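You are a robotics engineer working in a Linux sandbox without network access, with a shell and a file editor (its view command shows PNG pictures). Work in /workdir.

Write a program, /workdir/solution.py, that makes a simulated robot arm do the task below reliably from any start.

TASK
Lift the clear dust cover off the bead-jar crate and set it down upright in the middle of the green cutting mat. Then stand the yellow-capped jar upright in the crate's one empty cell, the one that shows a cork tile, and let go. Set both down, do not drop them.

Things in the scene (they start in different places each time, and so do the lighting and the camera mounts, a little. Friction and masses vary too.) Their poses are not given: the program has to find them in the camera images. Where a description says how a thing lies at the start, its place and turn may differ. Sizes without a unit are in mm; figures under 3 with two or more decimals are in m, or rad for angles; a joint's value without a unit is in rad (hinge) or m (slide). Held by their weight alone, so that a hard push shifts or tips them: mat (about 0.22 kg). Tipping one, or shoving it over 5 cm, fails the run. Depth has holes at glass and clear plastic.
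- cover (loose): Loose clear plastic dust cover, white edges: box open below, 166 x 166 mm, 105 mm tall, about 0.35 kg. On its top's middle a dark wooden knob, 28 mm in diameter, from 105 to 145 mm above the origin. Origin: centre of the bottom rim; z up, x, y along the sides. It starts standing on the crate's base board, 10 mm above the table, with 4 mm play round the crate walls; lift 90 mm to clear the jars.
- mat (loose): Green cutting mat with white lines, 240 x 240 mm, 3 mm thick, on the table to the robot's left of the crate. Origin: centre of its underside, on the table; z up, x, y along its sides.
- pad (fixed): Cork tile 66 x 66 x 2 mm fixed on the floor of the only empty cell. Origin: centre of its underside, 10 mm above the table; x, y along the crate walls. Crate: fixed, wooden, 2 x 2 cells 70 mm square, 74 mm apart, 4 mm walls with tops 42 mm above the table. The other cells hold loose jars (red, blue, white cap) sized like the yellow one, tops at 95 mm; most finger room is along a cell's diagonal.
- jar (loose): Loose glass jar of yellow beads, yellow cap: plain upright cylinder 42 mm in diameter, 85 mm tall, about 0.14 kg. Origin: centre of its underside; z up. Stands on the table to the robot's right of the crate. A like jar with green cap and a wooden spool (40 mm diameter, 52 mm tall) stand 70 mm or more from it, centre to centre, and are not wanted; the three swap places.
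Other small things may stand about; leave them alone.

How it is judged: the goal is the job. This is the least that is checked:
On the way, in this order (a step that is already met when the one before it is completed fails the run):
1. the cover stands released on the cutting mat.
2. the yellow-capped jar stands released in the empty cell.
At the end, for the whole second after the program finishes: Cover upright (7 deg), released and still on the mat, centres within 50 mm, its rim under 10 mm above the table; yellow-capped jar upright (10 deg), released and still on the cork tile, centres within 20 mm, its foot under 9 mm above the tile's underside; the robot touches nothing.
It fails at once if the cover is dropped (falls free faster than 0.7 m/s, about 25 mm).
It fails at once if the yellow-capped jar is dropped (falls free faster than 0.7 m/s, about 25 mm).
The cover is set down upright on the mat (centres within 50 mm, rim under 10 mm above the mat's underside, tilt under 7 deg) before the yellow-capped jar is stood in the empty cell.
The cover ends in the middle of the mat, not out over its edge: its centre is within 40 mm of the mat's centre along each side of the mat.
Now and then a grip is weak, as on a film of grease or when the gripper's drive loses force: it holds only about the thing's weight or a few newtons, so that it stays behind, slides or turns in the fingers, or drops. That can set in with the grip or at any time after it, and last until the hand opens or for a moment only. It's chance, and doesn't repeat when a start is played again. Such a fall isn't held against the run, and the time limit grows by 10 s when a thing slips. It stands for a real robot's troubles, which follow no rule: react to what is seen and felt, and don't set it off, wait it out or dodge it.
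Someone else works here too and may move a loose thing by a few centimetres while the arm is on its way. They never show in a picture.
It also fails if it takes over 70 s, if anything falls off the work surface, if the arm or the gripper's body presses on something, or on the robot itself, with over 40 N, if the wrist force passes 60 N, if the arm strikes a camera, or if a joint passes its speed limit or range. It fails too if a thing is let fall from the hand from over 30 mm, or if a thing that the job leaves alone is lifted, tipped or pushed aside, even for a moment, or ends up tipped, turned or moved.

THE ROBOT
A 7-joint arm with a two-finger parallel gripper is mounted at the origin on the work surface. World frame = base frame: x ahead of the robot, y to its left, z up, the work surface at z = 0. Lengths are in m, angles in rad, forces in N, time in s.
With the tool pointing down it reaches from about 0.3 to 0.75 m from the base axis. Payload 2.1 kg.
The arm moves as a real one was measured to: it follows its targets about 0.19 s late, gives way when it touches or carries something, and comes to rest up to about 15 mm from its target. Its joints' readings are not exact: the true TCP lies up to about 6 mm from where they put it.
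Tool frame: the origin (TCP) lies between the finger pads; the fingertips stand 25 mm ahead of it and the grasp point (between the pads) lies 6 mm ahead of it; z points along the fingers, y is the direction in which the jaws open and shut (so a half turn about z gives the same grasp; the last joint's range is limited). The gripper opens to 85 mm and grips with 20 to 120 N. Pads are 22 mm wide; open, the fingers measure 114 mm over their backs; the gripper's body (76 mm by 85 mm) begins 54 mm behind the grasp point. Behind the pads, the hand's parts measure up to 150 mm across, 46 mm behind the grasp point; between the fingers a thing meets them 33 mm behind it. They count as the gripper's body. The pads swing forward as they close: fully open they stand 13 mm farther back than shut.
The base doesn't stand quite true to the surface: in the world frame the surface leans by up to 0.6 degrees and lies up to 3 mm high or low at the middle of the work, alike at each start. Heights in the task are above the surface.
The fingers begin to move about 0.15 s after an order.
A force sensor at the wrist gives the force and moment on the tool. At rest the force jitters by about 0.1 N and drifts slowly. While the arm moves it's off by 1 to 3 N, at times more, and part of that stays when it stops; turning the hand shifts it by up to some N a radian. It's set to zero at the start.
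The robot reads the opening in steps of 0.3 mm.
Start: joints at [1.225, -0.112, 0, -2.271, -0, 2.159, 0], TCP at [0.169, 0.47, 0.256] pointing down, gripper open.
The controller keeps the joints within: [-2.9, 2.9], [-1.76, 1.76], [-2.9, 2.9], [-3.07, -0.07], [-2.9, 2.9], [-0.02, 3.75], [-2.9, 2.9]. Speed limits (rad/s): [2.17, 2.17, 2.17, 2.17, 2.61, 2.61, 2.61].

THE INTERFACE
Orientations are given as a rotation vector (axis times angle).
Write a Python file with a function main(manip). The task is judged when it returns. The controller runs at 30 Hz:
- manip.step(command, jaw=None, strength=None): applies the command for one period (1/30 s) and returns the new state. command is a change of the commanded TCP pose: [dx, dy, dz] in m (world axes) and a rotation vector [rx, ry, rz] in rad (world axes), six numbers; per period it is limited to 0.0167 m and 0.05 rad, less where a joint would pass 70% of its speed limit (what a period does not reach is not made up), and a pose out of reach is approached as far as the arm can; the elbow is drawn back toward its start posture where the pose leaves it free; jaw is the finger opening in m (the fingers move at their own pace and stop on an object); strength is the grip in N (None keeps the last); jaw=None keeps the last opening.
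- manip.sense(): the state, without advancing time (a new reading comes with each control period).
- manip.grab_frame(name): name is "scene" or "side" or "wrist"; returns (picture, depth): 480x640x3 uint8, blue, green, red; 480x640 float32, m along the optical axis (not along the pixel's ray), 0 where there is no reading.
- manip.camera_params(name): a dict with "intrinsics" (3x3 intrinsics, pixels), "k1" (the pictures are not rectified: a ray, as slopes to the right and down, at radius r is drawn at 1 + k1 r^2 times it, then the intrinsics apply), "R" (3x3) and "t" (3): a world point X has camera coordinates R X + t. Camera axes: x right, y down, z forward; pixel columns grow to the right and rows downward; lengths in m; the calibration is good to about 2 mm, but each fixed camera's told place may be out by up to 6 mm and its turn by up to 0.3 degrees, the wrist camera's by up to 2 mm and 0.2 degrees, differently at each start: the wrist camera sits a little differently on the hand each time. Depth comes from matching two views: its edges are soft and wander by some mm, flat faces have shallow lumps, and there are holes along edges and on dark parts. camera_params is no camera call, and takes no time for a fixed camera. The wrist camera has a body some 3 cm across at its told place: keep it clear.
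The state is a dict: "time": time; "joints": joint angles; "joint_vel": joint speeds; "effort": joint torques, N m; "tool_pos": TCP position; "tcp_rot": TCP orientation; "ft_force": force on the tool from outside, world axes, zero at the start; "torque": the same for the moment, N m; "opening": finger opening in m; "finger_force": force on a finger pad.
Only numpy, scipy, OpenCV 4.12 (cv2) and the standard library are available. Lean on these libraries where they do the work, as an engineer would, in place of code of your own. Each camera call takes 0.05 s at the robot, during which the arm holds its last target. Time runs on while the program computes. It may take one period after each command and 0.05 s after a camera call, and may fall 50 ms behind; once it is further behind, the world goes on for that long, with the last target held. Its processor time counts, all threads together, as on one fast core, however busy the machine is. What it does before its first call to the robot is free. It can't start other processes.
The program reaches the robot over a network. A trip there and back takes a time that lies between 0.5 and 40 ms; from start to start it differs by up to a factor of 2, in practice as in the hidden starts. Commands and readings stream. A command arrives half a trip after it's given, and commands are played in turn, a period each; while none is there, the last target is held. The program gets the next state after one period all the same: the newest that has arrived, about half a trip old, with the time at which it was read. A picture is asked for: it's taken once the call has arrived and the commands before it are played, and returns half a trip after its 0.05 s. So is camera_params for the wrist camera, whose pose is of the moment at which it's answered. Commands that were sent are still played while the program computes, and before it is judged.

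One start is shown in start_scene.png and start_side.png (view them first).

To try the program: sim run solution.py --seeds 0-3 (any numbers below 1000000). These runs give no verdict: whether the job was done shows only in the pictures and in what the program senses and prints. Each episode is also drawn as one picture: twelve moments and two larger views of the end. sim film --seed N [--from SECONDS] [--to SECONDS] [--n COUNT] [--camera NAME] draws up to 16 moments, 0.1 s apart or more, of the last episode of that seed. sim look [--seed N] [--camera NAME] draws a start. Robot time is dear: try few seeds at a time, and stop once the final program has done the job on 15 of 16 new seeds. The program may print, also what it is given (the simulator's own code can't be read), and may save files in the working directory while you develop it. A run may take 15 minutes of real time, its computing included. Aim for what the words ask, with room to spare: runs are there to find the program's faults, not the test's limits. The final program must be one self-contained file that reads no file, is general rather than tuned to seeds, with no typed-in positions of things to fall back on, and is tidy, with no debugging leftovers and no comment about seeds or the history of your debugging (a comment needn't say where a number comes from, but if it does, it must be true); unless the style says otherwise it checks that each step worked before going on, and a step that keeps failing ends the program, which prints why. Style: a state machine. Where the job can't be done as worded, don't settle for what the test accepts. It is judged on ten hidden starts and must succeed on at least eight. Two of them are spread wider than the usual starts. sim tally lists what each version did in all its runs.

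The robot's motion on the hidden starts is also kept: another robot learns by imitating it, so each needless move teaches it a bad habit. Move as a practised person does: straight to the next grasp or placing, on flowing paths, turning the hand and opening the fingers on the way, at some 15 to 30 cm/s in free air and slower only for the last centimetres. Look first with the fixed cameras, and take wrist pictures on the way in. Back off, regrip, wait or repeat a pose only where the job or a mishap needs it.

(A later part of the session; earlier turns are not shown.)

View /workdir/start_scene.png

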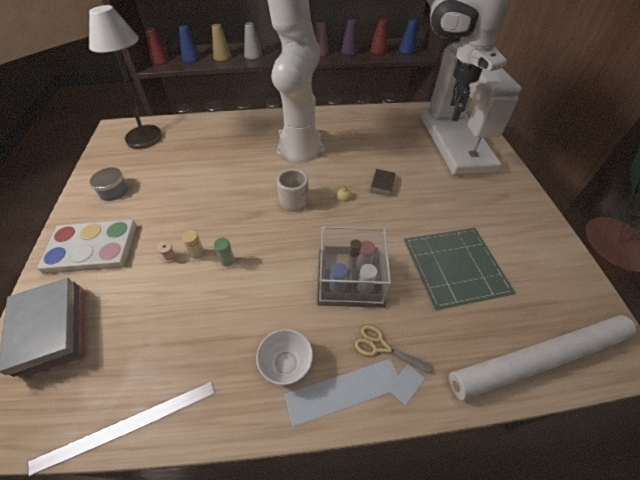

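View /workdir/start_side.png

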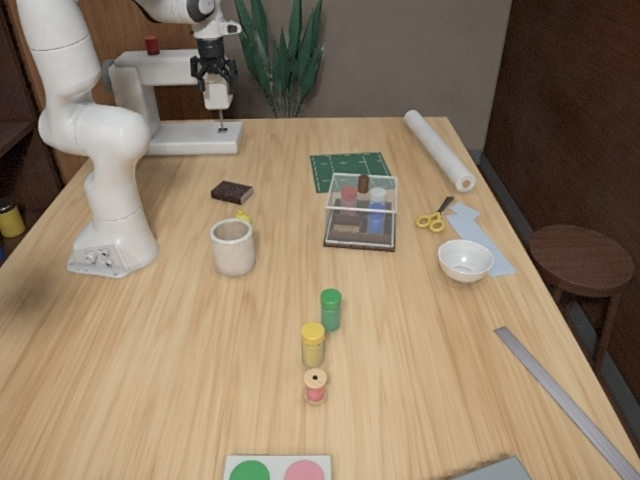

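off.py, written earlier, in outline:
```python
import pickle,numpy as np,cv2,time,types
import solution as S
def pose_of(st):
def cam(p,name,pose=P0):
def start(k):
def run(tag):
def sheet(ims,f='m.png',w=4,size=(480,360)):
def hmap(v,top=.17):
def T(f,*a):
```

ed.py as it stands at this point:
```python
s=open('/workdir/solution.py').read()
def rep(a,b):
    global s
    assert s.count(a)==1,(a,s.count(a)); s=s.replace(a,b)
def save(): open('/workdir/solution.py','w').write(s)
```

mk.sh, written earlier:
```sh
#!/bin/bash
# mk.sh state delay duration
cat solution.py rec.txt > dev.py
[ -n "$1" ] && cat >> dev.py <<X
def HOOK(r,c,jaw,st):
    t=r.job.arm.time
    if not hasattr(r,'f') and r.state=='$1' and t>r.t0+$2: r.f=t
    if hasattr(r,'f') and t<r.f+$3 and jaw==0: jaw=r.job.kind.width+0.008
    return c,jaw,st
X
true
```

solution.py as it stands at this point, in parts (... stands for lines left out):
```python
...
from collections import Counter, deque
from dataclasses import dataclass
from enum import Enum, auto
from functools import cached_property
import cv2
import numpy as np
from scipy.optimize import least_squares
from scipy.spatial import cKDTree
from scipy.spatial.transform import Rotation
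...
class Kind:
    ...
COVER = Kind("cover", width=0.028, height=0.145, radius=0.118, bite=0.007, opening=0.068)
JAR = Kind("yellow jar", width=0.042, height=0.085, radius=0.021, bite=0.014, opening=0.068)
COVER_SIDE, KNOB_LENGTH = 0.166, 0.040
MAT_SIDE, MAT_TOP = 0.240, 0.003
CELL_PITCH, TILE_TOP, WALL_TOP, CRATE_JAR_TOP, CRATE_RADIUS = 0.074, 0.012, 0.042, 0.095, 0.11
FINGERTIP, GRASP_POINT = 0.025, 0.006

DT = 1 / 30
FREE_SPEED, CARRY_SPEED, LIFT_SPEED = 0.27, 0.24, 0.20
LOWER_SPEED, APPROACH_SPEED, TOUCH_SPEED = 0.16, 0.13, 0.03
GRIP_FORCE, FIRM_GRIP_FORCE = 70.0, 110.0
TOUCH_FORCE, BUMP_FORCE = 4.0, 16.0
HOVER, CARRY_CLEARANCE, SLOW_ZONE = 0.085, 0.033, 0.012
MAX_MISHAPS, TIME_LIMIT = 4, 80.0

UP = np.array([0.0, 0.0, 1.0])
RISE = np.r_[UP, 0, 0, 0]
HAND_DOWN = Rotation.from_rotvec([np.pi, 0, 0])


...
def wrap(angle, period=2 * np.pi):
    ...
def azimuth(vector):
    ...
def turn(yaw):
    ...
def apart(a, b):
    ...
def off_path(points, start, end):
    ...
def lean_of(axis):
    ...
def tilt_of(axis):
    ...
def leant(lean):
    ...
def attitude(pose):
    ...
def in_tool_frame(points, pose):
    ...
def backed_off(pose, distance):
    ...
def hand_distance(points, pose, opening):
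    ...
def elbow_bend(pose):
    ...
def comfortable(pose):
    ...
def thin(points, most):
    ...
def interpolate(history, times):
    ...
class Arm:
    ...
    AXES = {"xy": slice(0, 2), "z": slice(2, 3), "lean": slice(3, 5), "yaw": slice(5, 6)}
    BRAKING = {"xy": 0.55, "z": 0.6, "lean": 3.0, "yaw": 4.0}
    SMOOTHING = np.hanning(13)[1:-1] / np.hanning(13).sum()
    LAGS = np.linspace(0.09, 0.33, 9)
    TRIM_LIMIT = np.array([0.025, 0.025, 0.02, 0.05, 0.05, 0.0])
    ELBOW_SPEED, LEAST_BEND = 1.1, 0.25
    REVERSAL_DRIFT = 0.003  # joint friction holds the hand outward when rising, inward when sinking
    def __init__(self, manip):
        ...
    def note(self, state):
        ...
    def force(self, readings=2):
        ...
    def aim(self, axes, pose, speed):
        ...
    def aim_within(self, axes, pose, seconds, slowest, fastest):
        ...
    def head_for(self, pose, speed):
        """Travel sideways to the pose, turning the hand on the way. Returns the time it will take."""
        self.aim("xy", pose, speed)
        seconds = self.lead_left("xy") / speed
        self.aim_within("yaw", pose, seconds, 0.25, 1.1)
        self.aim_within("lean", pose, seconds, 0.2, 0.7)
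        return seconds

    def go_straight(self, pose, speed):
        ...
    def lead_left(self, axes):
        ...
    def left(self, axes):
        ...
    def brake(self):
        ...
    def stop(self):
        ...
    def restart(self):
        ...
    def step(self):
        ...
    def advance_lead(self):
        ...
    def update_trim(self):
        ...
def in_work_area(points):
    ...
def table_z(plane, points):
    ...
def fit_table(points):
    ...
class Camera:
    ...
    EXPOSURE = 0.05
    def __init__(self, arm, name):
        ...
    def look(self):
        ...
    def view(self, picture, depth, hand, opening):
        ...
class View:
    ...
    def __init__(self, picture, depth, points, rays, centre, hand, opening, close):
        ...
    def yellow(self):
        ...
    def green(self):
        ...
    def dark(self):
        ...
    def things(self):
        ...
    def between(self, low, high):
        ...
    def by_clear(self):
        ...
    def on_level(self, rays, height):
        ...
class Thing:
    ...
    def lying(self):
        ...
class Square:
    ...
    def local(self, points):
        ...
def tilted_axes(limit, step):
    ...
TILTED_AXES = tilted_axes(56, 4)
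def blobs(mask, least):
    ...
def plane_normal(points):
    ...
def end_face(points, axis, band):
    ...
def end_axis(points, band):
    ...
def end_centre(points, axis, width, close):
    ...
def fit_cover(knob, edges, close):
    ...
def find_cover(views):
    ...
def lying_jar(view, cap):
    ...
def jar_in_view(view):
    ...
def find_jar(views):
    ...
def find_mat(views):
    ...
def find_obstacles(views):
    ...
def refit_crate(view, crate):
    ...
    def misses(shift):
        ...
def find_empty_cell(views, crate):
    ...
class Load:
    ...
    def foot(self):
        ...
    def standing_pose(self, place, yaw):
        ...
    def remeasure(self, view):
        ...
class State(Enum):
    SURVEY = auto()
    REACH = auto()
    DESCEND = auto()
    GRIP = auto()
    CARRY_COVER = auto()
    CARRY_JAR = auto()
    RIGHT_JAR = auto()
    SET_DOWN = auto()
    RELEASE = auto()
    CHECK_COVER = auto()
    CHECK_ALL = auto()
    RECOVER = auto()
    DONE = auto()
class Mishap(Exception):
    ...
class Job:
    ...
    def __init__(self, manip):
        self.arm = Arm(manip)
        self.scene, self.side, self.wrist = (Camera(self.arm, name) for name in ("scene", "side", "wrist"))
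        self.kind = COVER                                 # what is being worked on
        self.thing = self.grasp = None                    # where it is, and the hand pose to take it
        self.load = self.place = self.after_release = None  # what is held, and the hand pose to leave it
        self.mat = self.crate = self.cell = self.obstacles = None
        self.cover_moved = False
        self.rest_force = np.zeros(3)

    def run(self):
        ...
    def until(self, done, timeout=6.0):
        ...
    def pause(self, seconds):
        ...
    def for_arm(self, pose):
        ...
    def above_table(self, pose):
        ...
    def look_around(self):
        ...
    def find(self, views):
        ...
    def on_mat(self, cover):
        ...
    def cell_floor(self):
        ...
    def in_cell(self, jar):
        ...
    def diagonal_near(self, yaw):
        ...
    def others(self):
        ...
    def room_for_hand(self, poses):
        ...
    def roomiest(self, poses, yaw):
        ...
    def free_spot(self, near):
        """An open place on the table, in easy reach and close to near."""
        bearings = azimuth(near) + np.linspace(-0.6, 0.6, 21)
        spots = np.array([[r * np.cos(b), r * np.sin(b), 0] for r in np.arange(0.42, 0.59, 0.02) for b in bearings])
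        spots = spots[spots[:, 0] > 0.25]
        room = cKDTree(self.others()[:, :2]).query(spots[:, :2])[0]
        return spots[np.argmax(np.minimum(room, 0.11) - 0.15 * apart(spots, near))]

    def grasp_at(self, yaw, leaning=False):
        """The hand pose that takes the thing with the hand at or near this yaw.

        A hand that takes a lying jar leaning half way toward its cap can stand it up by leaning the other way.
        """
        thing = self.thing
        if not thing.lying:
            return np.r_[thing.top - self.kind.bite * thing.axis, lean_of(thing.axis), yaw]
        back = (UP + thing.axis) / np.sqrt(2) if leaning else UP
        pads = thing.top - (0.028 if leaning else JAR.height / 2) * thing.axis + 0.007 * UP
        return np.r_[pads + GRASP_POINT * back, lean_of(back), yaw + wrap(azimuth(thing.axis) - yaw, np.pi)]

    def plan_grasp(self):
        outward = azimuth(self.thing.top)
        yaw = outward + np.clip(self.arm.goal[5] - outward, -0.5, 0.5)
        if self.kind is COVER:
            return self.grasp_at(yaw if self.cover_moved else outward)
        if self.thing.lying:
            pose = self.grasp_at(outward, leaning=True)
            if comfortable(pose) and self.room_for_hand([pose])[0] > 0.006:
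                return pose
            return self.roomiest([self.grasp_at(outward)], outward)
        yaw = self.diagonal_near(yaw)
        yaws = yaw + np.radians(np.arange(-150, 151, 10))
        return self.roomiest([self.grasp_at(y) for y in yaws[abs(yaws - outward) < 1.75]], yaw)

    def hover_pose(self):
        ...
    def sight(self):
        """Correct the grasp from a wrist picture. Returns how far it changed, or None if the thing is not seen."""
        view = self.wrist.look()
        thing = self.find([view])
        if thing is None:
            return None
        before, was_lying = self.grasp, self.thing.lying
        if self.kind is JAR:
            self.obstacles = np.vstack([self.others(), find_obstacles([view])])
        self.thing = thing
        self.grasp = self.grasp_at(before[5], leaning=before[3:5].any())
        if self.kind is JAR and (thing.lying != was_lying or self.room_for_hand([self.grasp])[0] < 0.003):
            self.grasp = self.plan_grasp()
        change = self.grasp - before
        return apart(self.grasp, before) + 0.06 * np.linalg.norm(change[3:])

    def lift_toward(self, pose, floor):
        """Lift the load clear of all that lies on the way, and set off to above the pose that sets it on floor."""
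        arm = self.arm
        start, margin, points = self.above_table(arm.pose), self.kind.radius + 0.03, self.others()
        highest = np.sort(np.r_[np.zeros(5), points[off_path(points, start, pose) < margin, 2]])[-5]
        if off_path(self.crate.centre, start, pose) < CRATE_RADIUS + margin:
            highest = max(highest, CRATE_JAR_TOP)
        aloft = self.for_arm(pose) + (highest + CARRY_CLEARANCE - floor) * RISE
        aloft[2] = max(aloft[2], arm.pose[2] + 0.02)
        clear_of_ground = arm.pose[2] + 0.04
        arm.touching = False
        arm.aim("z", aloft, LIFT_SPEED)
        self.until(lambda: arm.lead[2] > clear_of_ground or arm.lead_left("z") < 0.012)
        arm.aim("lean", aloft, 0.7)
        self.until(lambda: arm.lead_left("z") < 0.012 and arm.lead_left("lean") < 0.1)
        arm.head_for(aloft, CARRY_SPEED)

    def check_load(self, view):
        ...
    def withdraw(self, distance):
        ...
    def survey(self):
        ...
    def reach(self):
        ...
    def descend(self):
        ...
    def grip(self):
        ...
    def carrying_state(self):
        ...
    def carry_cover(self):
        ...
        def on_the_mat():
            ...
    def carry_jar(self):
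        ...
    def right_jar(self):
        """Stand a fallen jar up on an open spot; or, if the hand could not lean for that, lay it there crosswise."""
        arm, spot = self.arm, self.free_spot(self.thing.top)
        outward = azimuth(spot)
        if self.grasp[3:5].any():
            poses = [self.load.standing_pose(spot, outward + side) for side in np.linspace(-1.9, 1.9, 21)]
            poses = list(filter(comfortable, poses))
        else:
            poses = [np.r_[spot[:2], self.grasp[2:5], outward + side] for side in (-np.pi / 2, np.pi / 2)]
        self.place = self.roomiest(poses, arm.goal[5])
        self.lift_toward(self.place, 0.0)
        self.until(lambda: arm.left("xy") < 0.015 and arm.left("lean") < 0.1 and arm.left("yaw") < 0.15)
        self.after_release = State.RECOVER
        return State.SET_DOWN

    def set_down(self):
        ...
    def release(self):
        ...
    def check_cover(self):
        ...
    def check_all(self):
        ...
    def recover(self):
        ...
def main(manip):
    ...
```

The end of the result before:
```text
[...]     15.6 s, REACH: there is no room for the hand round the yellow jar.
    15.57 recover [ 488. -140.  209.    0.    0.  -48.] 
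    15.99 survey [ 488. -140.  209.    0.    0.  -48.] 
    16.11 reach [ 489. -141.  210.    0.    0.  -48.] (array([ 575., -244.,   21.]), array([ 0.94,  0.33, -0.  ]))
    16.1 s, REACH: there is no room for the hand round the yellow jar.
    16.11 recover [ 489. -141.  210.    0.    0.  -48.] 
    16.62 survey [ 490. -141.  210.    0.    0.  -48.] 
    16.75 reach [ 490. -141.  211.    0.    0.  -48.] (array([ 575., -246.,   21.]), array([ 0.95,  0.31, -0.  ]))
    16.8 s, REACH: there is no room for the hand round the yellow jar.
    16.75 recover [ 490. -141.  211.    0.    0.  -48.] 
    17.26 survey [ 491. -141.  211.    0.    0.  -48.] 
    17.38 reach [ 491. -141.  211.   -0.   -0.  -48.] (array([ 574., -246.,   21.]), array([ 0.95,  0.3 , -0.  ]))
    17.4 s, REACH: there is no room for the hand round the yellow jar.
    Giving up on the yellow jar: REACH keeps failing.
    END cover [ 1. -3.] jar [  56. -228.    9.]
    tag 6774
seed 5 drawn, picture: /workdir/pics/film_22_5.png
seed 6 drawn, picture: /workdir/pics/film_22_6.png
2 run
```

```bash
cd /workdir; sim film --seed 5 --from 17 --to 34 --n 16 --camera scene; python3 - <<'E'
from off import *
log,V=run(6774)
sheet([cv2.resize(V[-1].im,(640,480)),V[-2].im[150:390,100:420],V[-3].im[150:390,200:520]],w=3,size=(640,480))
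log,V=run(26)
for c,j,s in log[::3]:
    if abs(s['joint_vel']).max()>1.3: print(round(s['time'],2),s['joints'].round(2),s['joint_vel'].round(2))
E
```

View /workdir/m.png

View /workdir/pics/part_2_5.png

```text
picture: /workdir/pics/part_2_5.png
19.47 [-0.3   0.61 -0.1  -1.79  0.1   2.4   0.77] [ 0.43 -0.49 -0.1  -0.85 -0.    0.33  1.31]
19.57 [-0.26  0.56 -0.11 -1.88  0.1   2.43  0.9 ] [ 0.43 -0.45 -0.12 -0.81 -0.    0.32  1.33]
19.67 [-0.22  0.52 -0.12 -1.95  0.1   2.46  1.03] [ 0.39 -0.4  -0.12 -0.7   0.    0.27  1.31]
32.1 [ 0.31  0.44 -0.22 -1.86 -0.64  1.95  2.01] [-0.63 -0.32 -0.06 -0.42  0.23  0.77 -1.53]
32.2 [ 0.24  0.41 -0.23 -1.9  -0.61  2.03  1.84] [-0.74 -0.32 -0.01 -0.42  0.33  0.79 -1.72]
32.3 [ 0.17  0.38 -0.23 -1.94 -0.57  2.11  1.66] [-0.67 -0.28 -0.   -0.36  0.46  0.69 -1.81]
32.4 [ 0.1   0.35 -0.22 -1.97 -0.52  2.17  1.48] [-0.58 -0.23  0.09 -0.28  0.57  0.5  -1.79]
32.5 [ 0.05  0.33 -0.21 -1.99 -0.45  2.21  1.31] [-0.49 -0.2   0.18 -0.19  0.67  0.34 -1.64]
32.6 [ 0.01  0.31 -0.19 -2.01 -0.38  2.24  1.16] [-0.4  -0.16  0.22 -0.13  0.74  0.22 -1.35]
```

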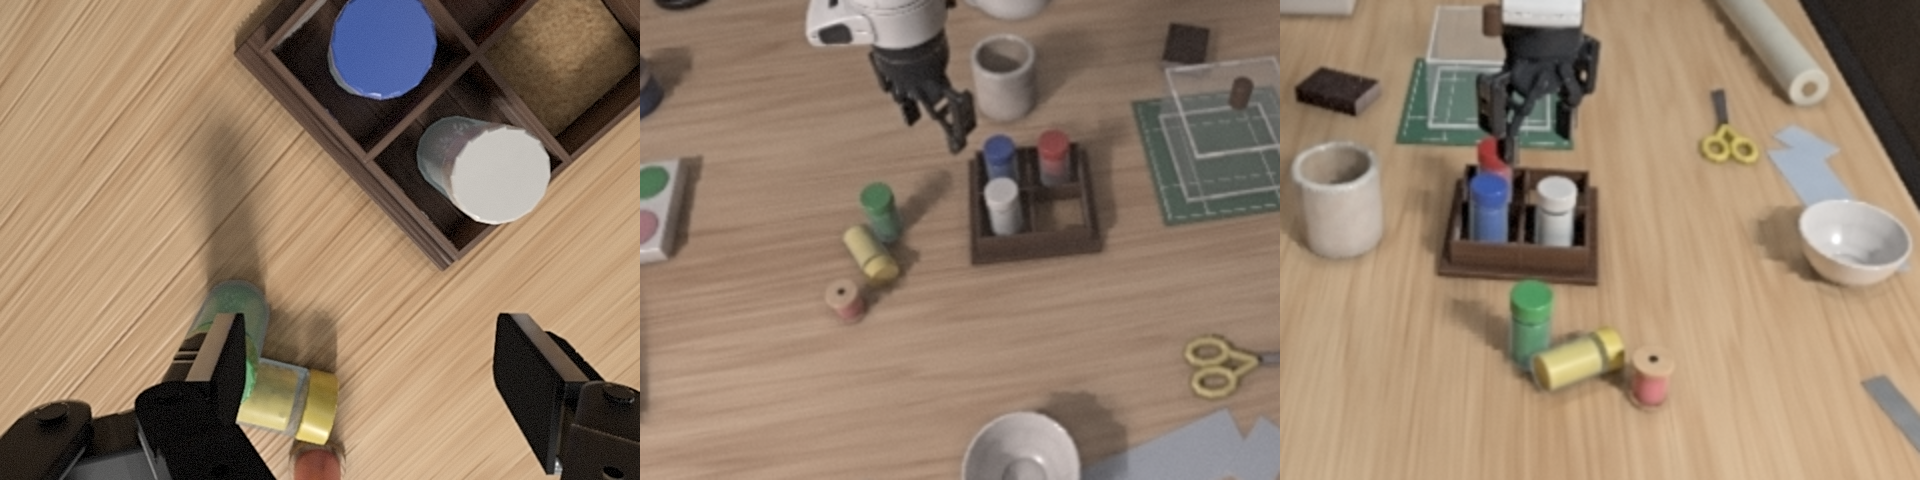

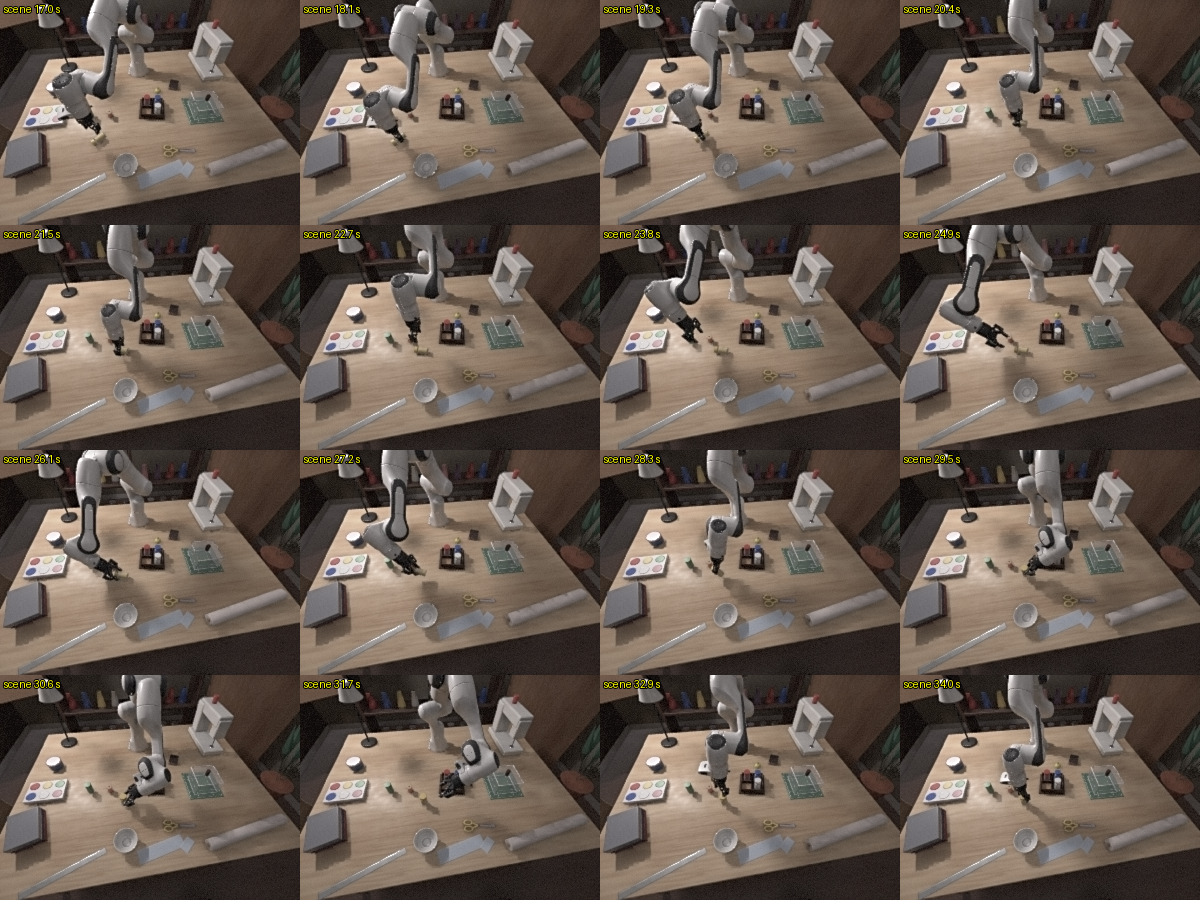

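```bash
cd /workdir; python3 - <<'E'
from ed import *
import ed
i=ed.s.index('    def grasp_at');j=ed.s.index('        yaw = self.diagonal_near(yaw)\n')
ed.s=ed.s[:i]+'''    def grasp_at(self, yaw):
        """The hand pose that takes the thing with the hand at or near this yaw."""
        thing = self.thing
        if not thing.lying:
            return np.r_[thing.top - self.kind.bite * thing.axis, lean_of(thing.axis), yaw]
        lean, from_top = self.lying_hold
        back = np.cos(lean) * UP + np.sin(lean) * thing.axis
        pads = thing.top - from_top * thing.axis + 0.007 * UP
        return np.r_[pads + GRASP_POINT * back, lean_of(back), yaw + wrap(azimuth(thing.axis) - yaw, np.pi)]

    def plan_grasp(self):
        outward = azimuth(self.thing.top)
        yaw = outward + np.clip(self.arm.goal[5] - outward, -0.5, 0.5)
        if self.kind is COVER:
            return self.grasp_at(yaw if self.cover_moved else outward)
        if self.thing.lying:
            for least_room in (0.006, -0.003):
                for hold in LYING_HOLDS:
                    self.lying_hold = hold
                    pose = self.grasp_at(outward)
                    if (hold[0] == 0 or comfortable(pose)) and self.room_for_hand([pose])[0] > least_room:
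                        return pose
            raise Mishap("there is no room for the hand round the fallen jar")
'''+ed.s[j:]
rep("self.grasp_at(before[5], leaning=before[3:5].any())","self.grasp_at(before[5])")
rep("if self.grasp[3:5].any():","if self.lying_hold[0] > 0:")
rep('''MAX_MISHAPS,''','''# Ways to take a lying jar, best first: the hand's lean toward the cap, and the pads' distance from the top.
# A hand that takes it leaning half way over can stand it up by leaning the other way.
LYING_HOLDS = ((np.pi / 4, 0.028), (0.0, 0.042), (0.0, 0.014), (0.0, 0.071))
MAX_MISHAPS,''')
rep('''        self.cover_moved = False
''','''        self.cover_moved, self.lying_hold = False, LYING_HOLDS[0]
''')
ed.s=ed.s.replace("0.25, 1.1)","0.25, 0.9)").replace("0.3, 1.1)","0.3, 0.9)").replace("0.2, 0.7)","0.2, 0.6)").replace("0.3, 0.7)","0.3, 0.6)").replace("aloft, 0.7)","aloft, 0.6)")
save()
E
go(){ ./mk.sh $1 $2 $3; echo "=== $*"; sim run dev.py --seeds $4 | grep -v 'drawn\|^1 run' | cut -c1-150; }
go carry_cover 0.0 0.6 7; go carry_cover 0.72 0.3 8; go carry_jar 0.0 0.6 9; go set_down 99 0 6 >/dev/null 2>&1 --help || true
```

```text
=== carry_cover 0.0 0.6 7
seed 7: ran (22.7 s, 0.17 s of it while the program computed)
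  peaks (forces smoothed over 0.04 s; joint_speed as a share of its limit): {'wrist_N': 6.31, 'joint_speed': 0.35}
  printed:
    0.00 survey [170. 471. 257.   0.  -0.  70.] 
    0.12 reach [170. 471. 257.   0.  -0.  70.] (array([593.,  17., 153.]), array([0., 0., 1.]))
    2.75 descend [570.  35. 237.  -0.  -2.   5.] (array([597.,  16., 155.]), array([0., 0., 1.]))
    3.85 grip [600.  17. 158.  -0.   1.   1.] (array([597.,  17., 154.]), array([0., 0., 1.]))
    4.32 carry_cover [600.  18. 154.   0.   1.   1.] 
    5.3 s, CARRY_COVER: the cover slipped from the fingers.
    5.28 recover [592.  31. 263.   1.  -1.   1.] 
    5.82 survey [592. 101. 271.   1.  -1.  -2.] 
    5.94 reach [595.  99. 270.   1.  -1.  -2.] (array([593.,  18., 154.]), array([0., 0., 1.]))
    6.55 descend [601.  53. 256.  -0.   1.  -4.] (array([597.,  17., 155.]), array([0., 0., 1.]))
    7.71 grip [597.  16. 159.  -1.   0.  -4.] (array([597.,  18., 154.]), array([0., 0., 1.]))
    8.18 carry_cover [597.  16. 157.  -1.   0.  -4.] 
    10.88 set_down [615. 327. 190.   0.   1. -14.] 
    11.68 release [622. 327. 150.  -0.   1. -14.] 
    11.97 check_cover [623. 327. 151.  -0.   0. -14.] 
    12.46 reach [627. 328. 168.   0.  -0. -14.] (array([ 472., -225.,   84.]), array([0., 0., 1.]))
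    14.82 descend [ 479. -193.  174.   -1.    1.  -38.] (array([ 474., -223.,   85.]), array([0., 0., 1.]))
    15.98 grip [ 473. -226.   83.   -0.    0.  -38.] (array([ 474., -226.,   85.]), array([0., 0., 1.]))
    16.35 carry_jar [ 473. -226.   79.    0.    0.  -38.] 
    18.32 set_down [551. -30. 203.   1.  -1. -37.] 
    19.88 release [567. -28.  90.   0.   1. -37.] 
    20.15 check_all [567. -27.  90.  -0.   1. -37.] 
    Done at 21.2 s.
    END cover [ 2. -5.] jar [ 3. -2. 84.]
    tag 7577
=== carry_cover 0.72 0.3 8
seed 8: ran (23.36 s, 0.23 s of it while the program computed)
  peaks (forces smoothed over 0.04 s; joint_speed as a share of its limit): {'wrist_N': 6.56, 'joint_speed': 0.24}; upsets: ['mat was moved 16 mm at 1
  printed:
    0.00 survey [170. 471. 257.   0.  -0.  70.] 
    0.13 reach [170. 471. 257.   0.  -0.  70.] (array([486., -71., 153.]), array([0., 0., 1.]))
    2.78 descend [463. -49. 238.  -0.  -0.  -5.] (array([485., -68., 155.]), array([0., 0., 1.]))
    3.84 grip [486. -68. 160.  -0.   0.  -8.] (array([484., -66., 155.]), array([0., 0., 1.]))
    4.31 carry_cover [486. -67. 157.  -0.   0.  -9.] 
    5.7 s, CARRY_COVER: the cover slipped from the fingers.
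    5.67 recover [478.  23. 272.   1.  -1.  -2.] 
    6.20 survey [464. 109. 270.  -1.  -1.  -0.] 
    6.39 reach [463. 107. 270.  -0.  -1.  -1.] (array([488.,  -2., 164.]), array([0.01, 0.23, 0.97]))
    7.02 descend [472.  50. 261.  -7.  -0.  -1.] (array([487.,  -2., 164.]), array([0.01, 0.24, 0.97]))
    8.21 grip [489.  -3. 170. -14.   1.  -1.] (array([489.,  -1., 164.]), array([0.01, 0.24, 0.97]))
    8.68 carry_cover [490.  -3. 169. -14.   1.  -1.] 
    11.33 set_down [441. 301. 196.   0.   1.   8.] 
    12.07 release [449. 310. 154.  -0.   1.   8.] 
    12.36 check_cover [450. 310. 155.  -0.   0.   8.] 
    12.85 reach [453. 310. 172.  -0.  -0.   8.] (array([ 416., -283.,   84.]), array([0., 0., 1.]))
    15.32 descend [ 408. -250.  177.   -0.    0.  -45.] (array([ 410., -281.,   85.]), array([0., 0., 1.]))
    16.51 grip [ 410. -280.   84.    0.    0.  -48.] (array([ 411., -279.,   85.]), array([0., 0., 1.]))
    16.88 carry_jar [ 411. -280.   81.    0.    0.  -48.] 
    18.80 set_down [ 505. -111.  207.    0.   -1.  -47.] 
    20.40 release [ 522. -109.   93.    0.    1.  -48.] 
    20.67 check_all [ 522. -109.   93.    0.    1.  -48.] 
    Done at 21.7 s.
    END cover [ 4. -6.] jar [ 2. -3. 84.]
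    tag 2129
=== carry_jar 0.0 0.6 9
seed 9: ran (24.5 s, 0.3 s of it while the program computed)
  peaks (forces smoothed over 0.04 s; joint_speed as a share of its limit): {'wrist_N': 7.5, 'joint_speed': 0.22}; upsets: ['mat was moved 22 mm at 6.
  printed:
    0.00 survey [170. 471. 257.   0.  -0.  70.] 
    0.13 reach [170. 471. 257.   0.  -0.  70.] (array([477., 117., 154.]), array([0., 0., 1.]))
    2.32 descend [464. 120. 237.  -0.  -0.  16.] (array([481., 118., 154.]), array([0., 0., 1.]))
    3.40 grip [483. 119. 159.  -1.   0.  13.] (array([481., 120., 153.]), array([0., 0., 1.]))
    3.87 carry_cover [483. 120. 156.  -0.   0.  13.] 
    6.97 set_down [467. 386. 153.  -0.   1.   9.] 
    7.83 release [455. 376. 149.  -0.   0.   9.] 
    8.10 check_cover [456. 376. 150.  -0.   0.   9.] 
    8.6 s, CHECK_COVER: the cover is not seen standing in the middle of the mat.
    8.57 recover [458. 377. 166.   0.  -1.   9.] 
    9.00 survey [455. 374. 233.  -0.  -1.   9.] 
    9.12 survey [455. 374. 244.  -0.  -1.   9.] 
    9.30 reach [456. 374. 247.  -0.  -1.   9.] (array([ 585., -283.,   84.]), array([0., 0., 1.]))
    12.06 descend [ 572. -256.  174.   -1.   -1.  -34.] (array([ 588., -285.,   85.]), array([0., 0., 1.]))
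    13.22 grip [ 588. -285.   83.    0.    1.  -36.] (array([ 589., -285.,   85.]), array([0., 0., 1.]))
    13.59 carry_jar [ 591. -285.   82.    1.    0.  -36.] 
    14.5 s, CARRY_JAR: the yellow jar slipped from the fingers.
    14.53 recover [ 588. -281.  188.    0.   -1.  -35.] 
    15.09 survey [ 575. -208.  210.    1.    0.  -35.] 
    15.21 reach [ 573. -210.  210.    1.    0.  -35.] (array([ 588., -281.,   85.]), array([0., 0., 1.]))
    15.78 descend [ 573. -251.  188.   -0.    0.  -36.] (array([ 591., -285.,   85.]), array([0., 0., 1.]))
    16.94 grip [ 593. -285.   83.   -0.    0.  -36.] (array([ 592., -283.,   85.]), array([0., 0., 1.]))
    17.31 carry_jar [ 593. -285.   81.   -0.    0.  -36.] 
    19.86 set_down [524.  71. 208.   1.   1. -35.] 
    21.59 release [527.  84.  91.  -0.   0. -35.] 
    21.86 check_all [527.  85.  91.  -0.   0. -35.] 
    Done at 22.9 s.
    END cover [-4. -3.] jar [ 2. -2. 84.]
    tag 8220
```

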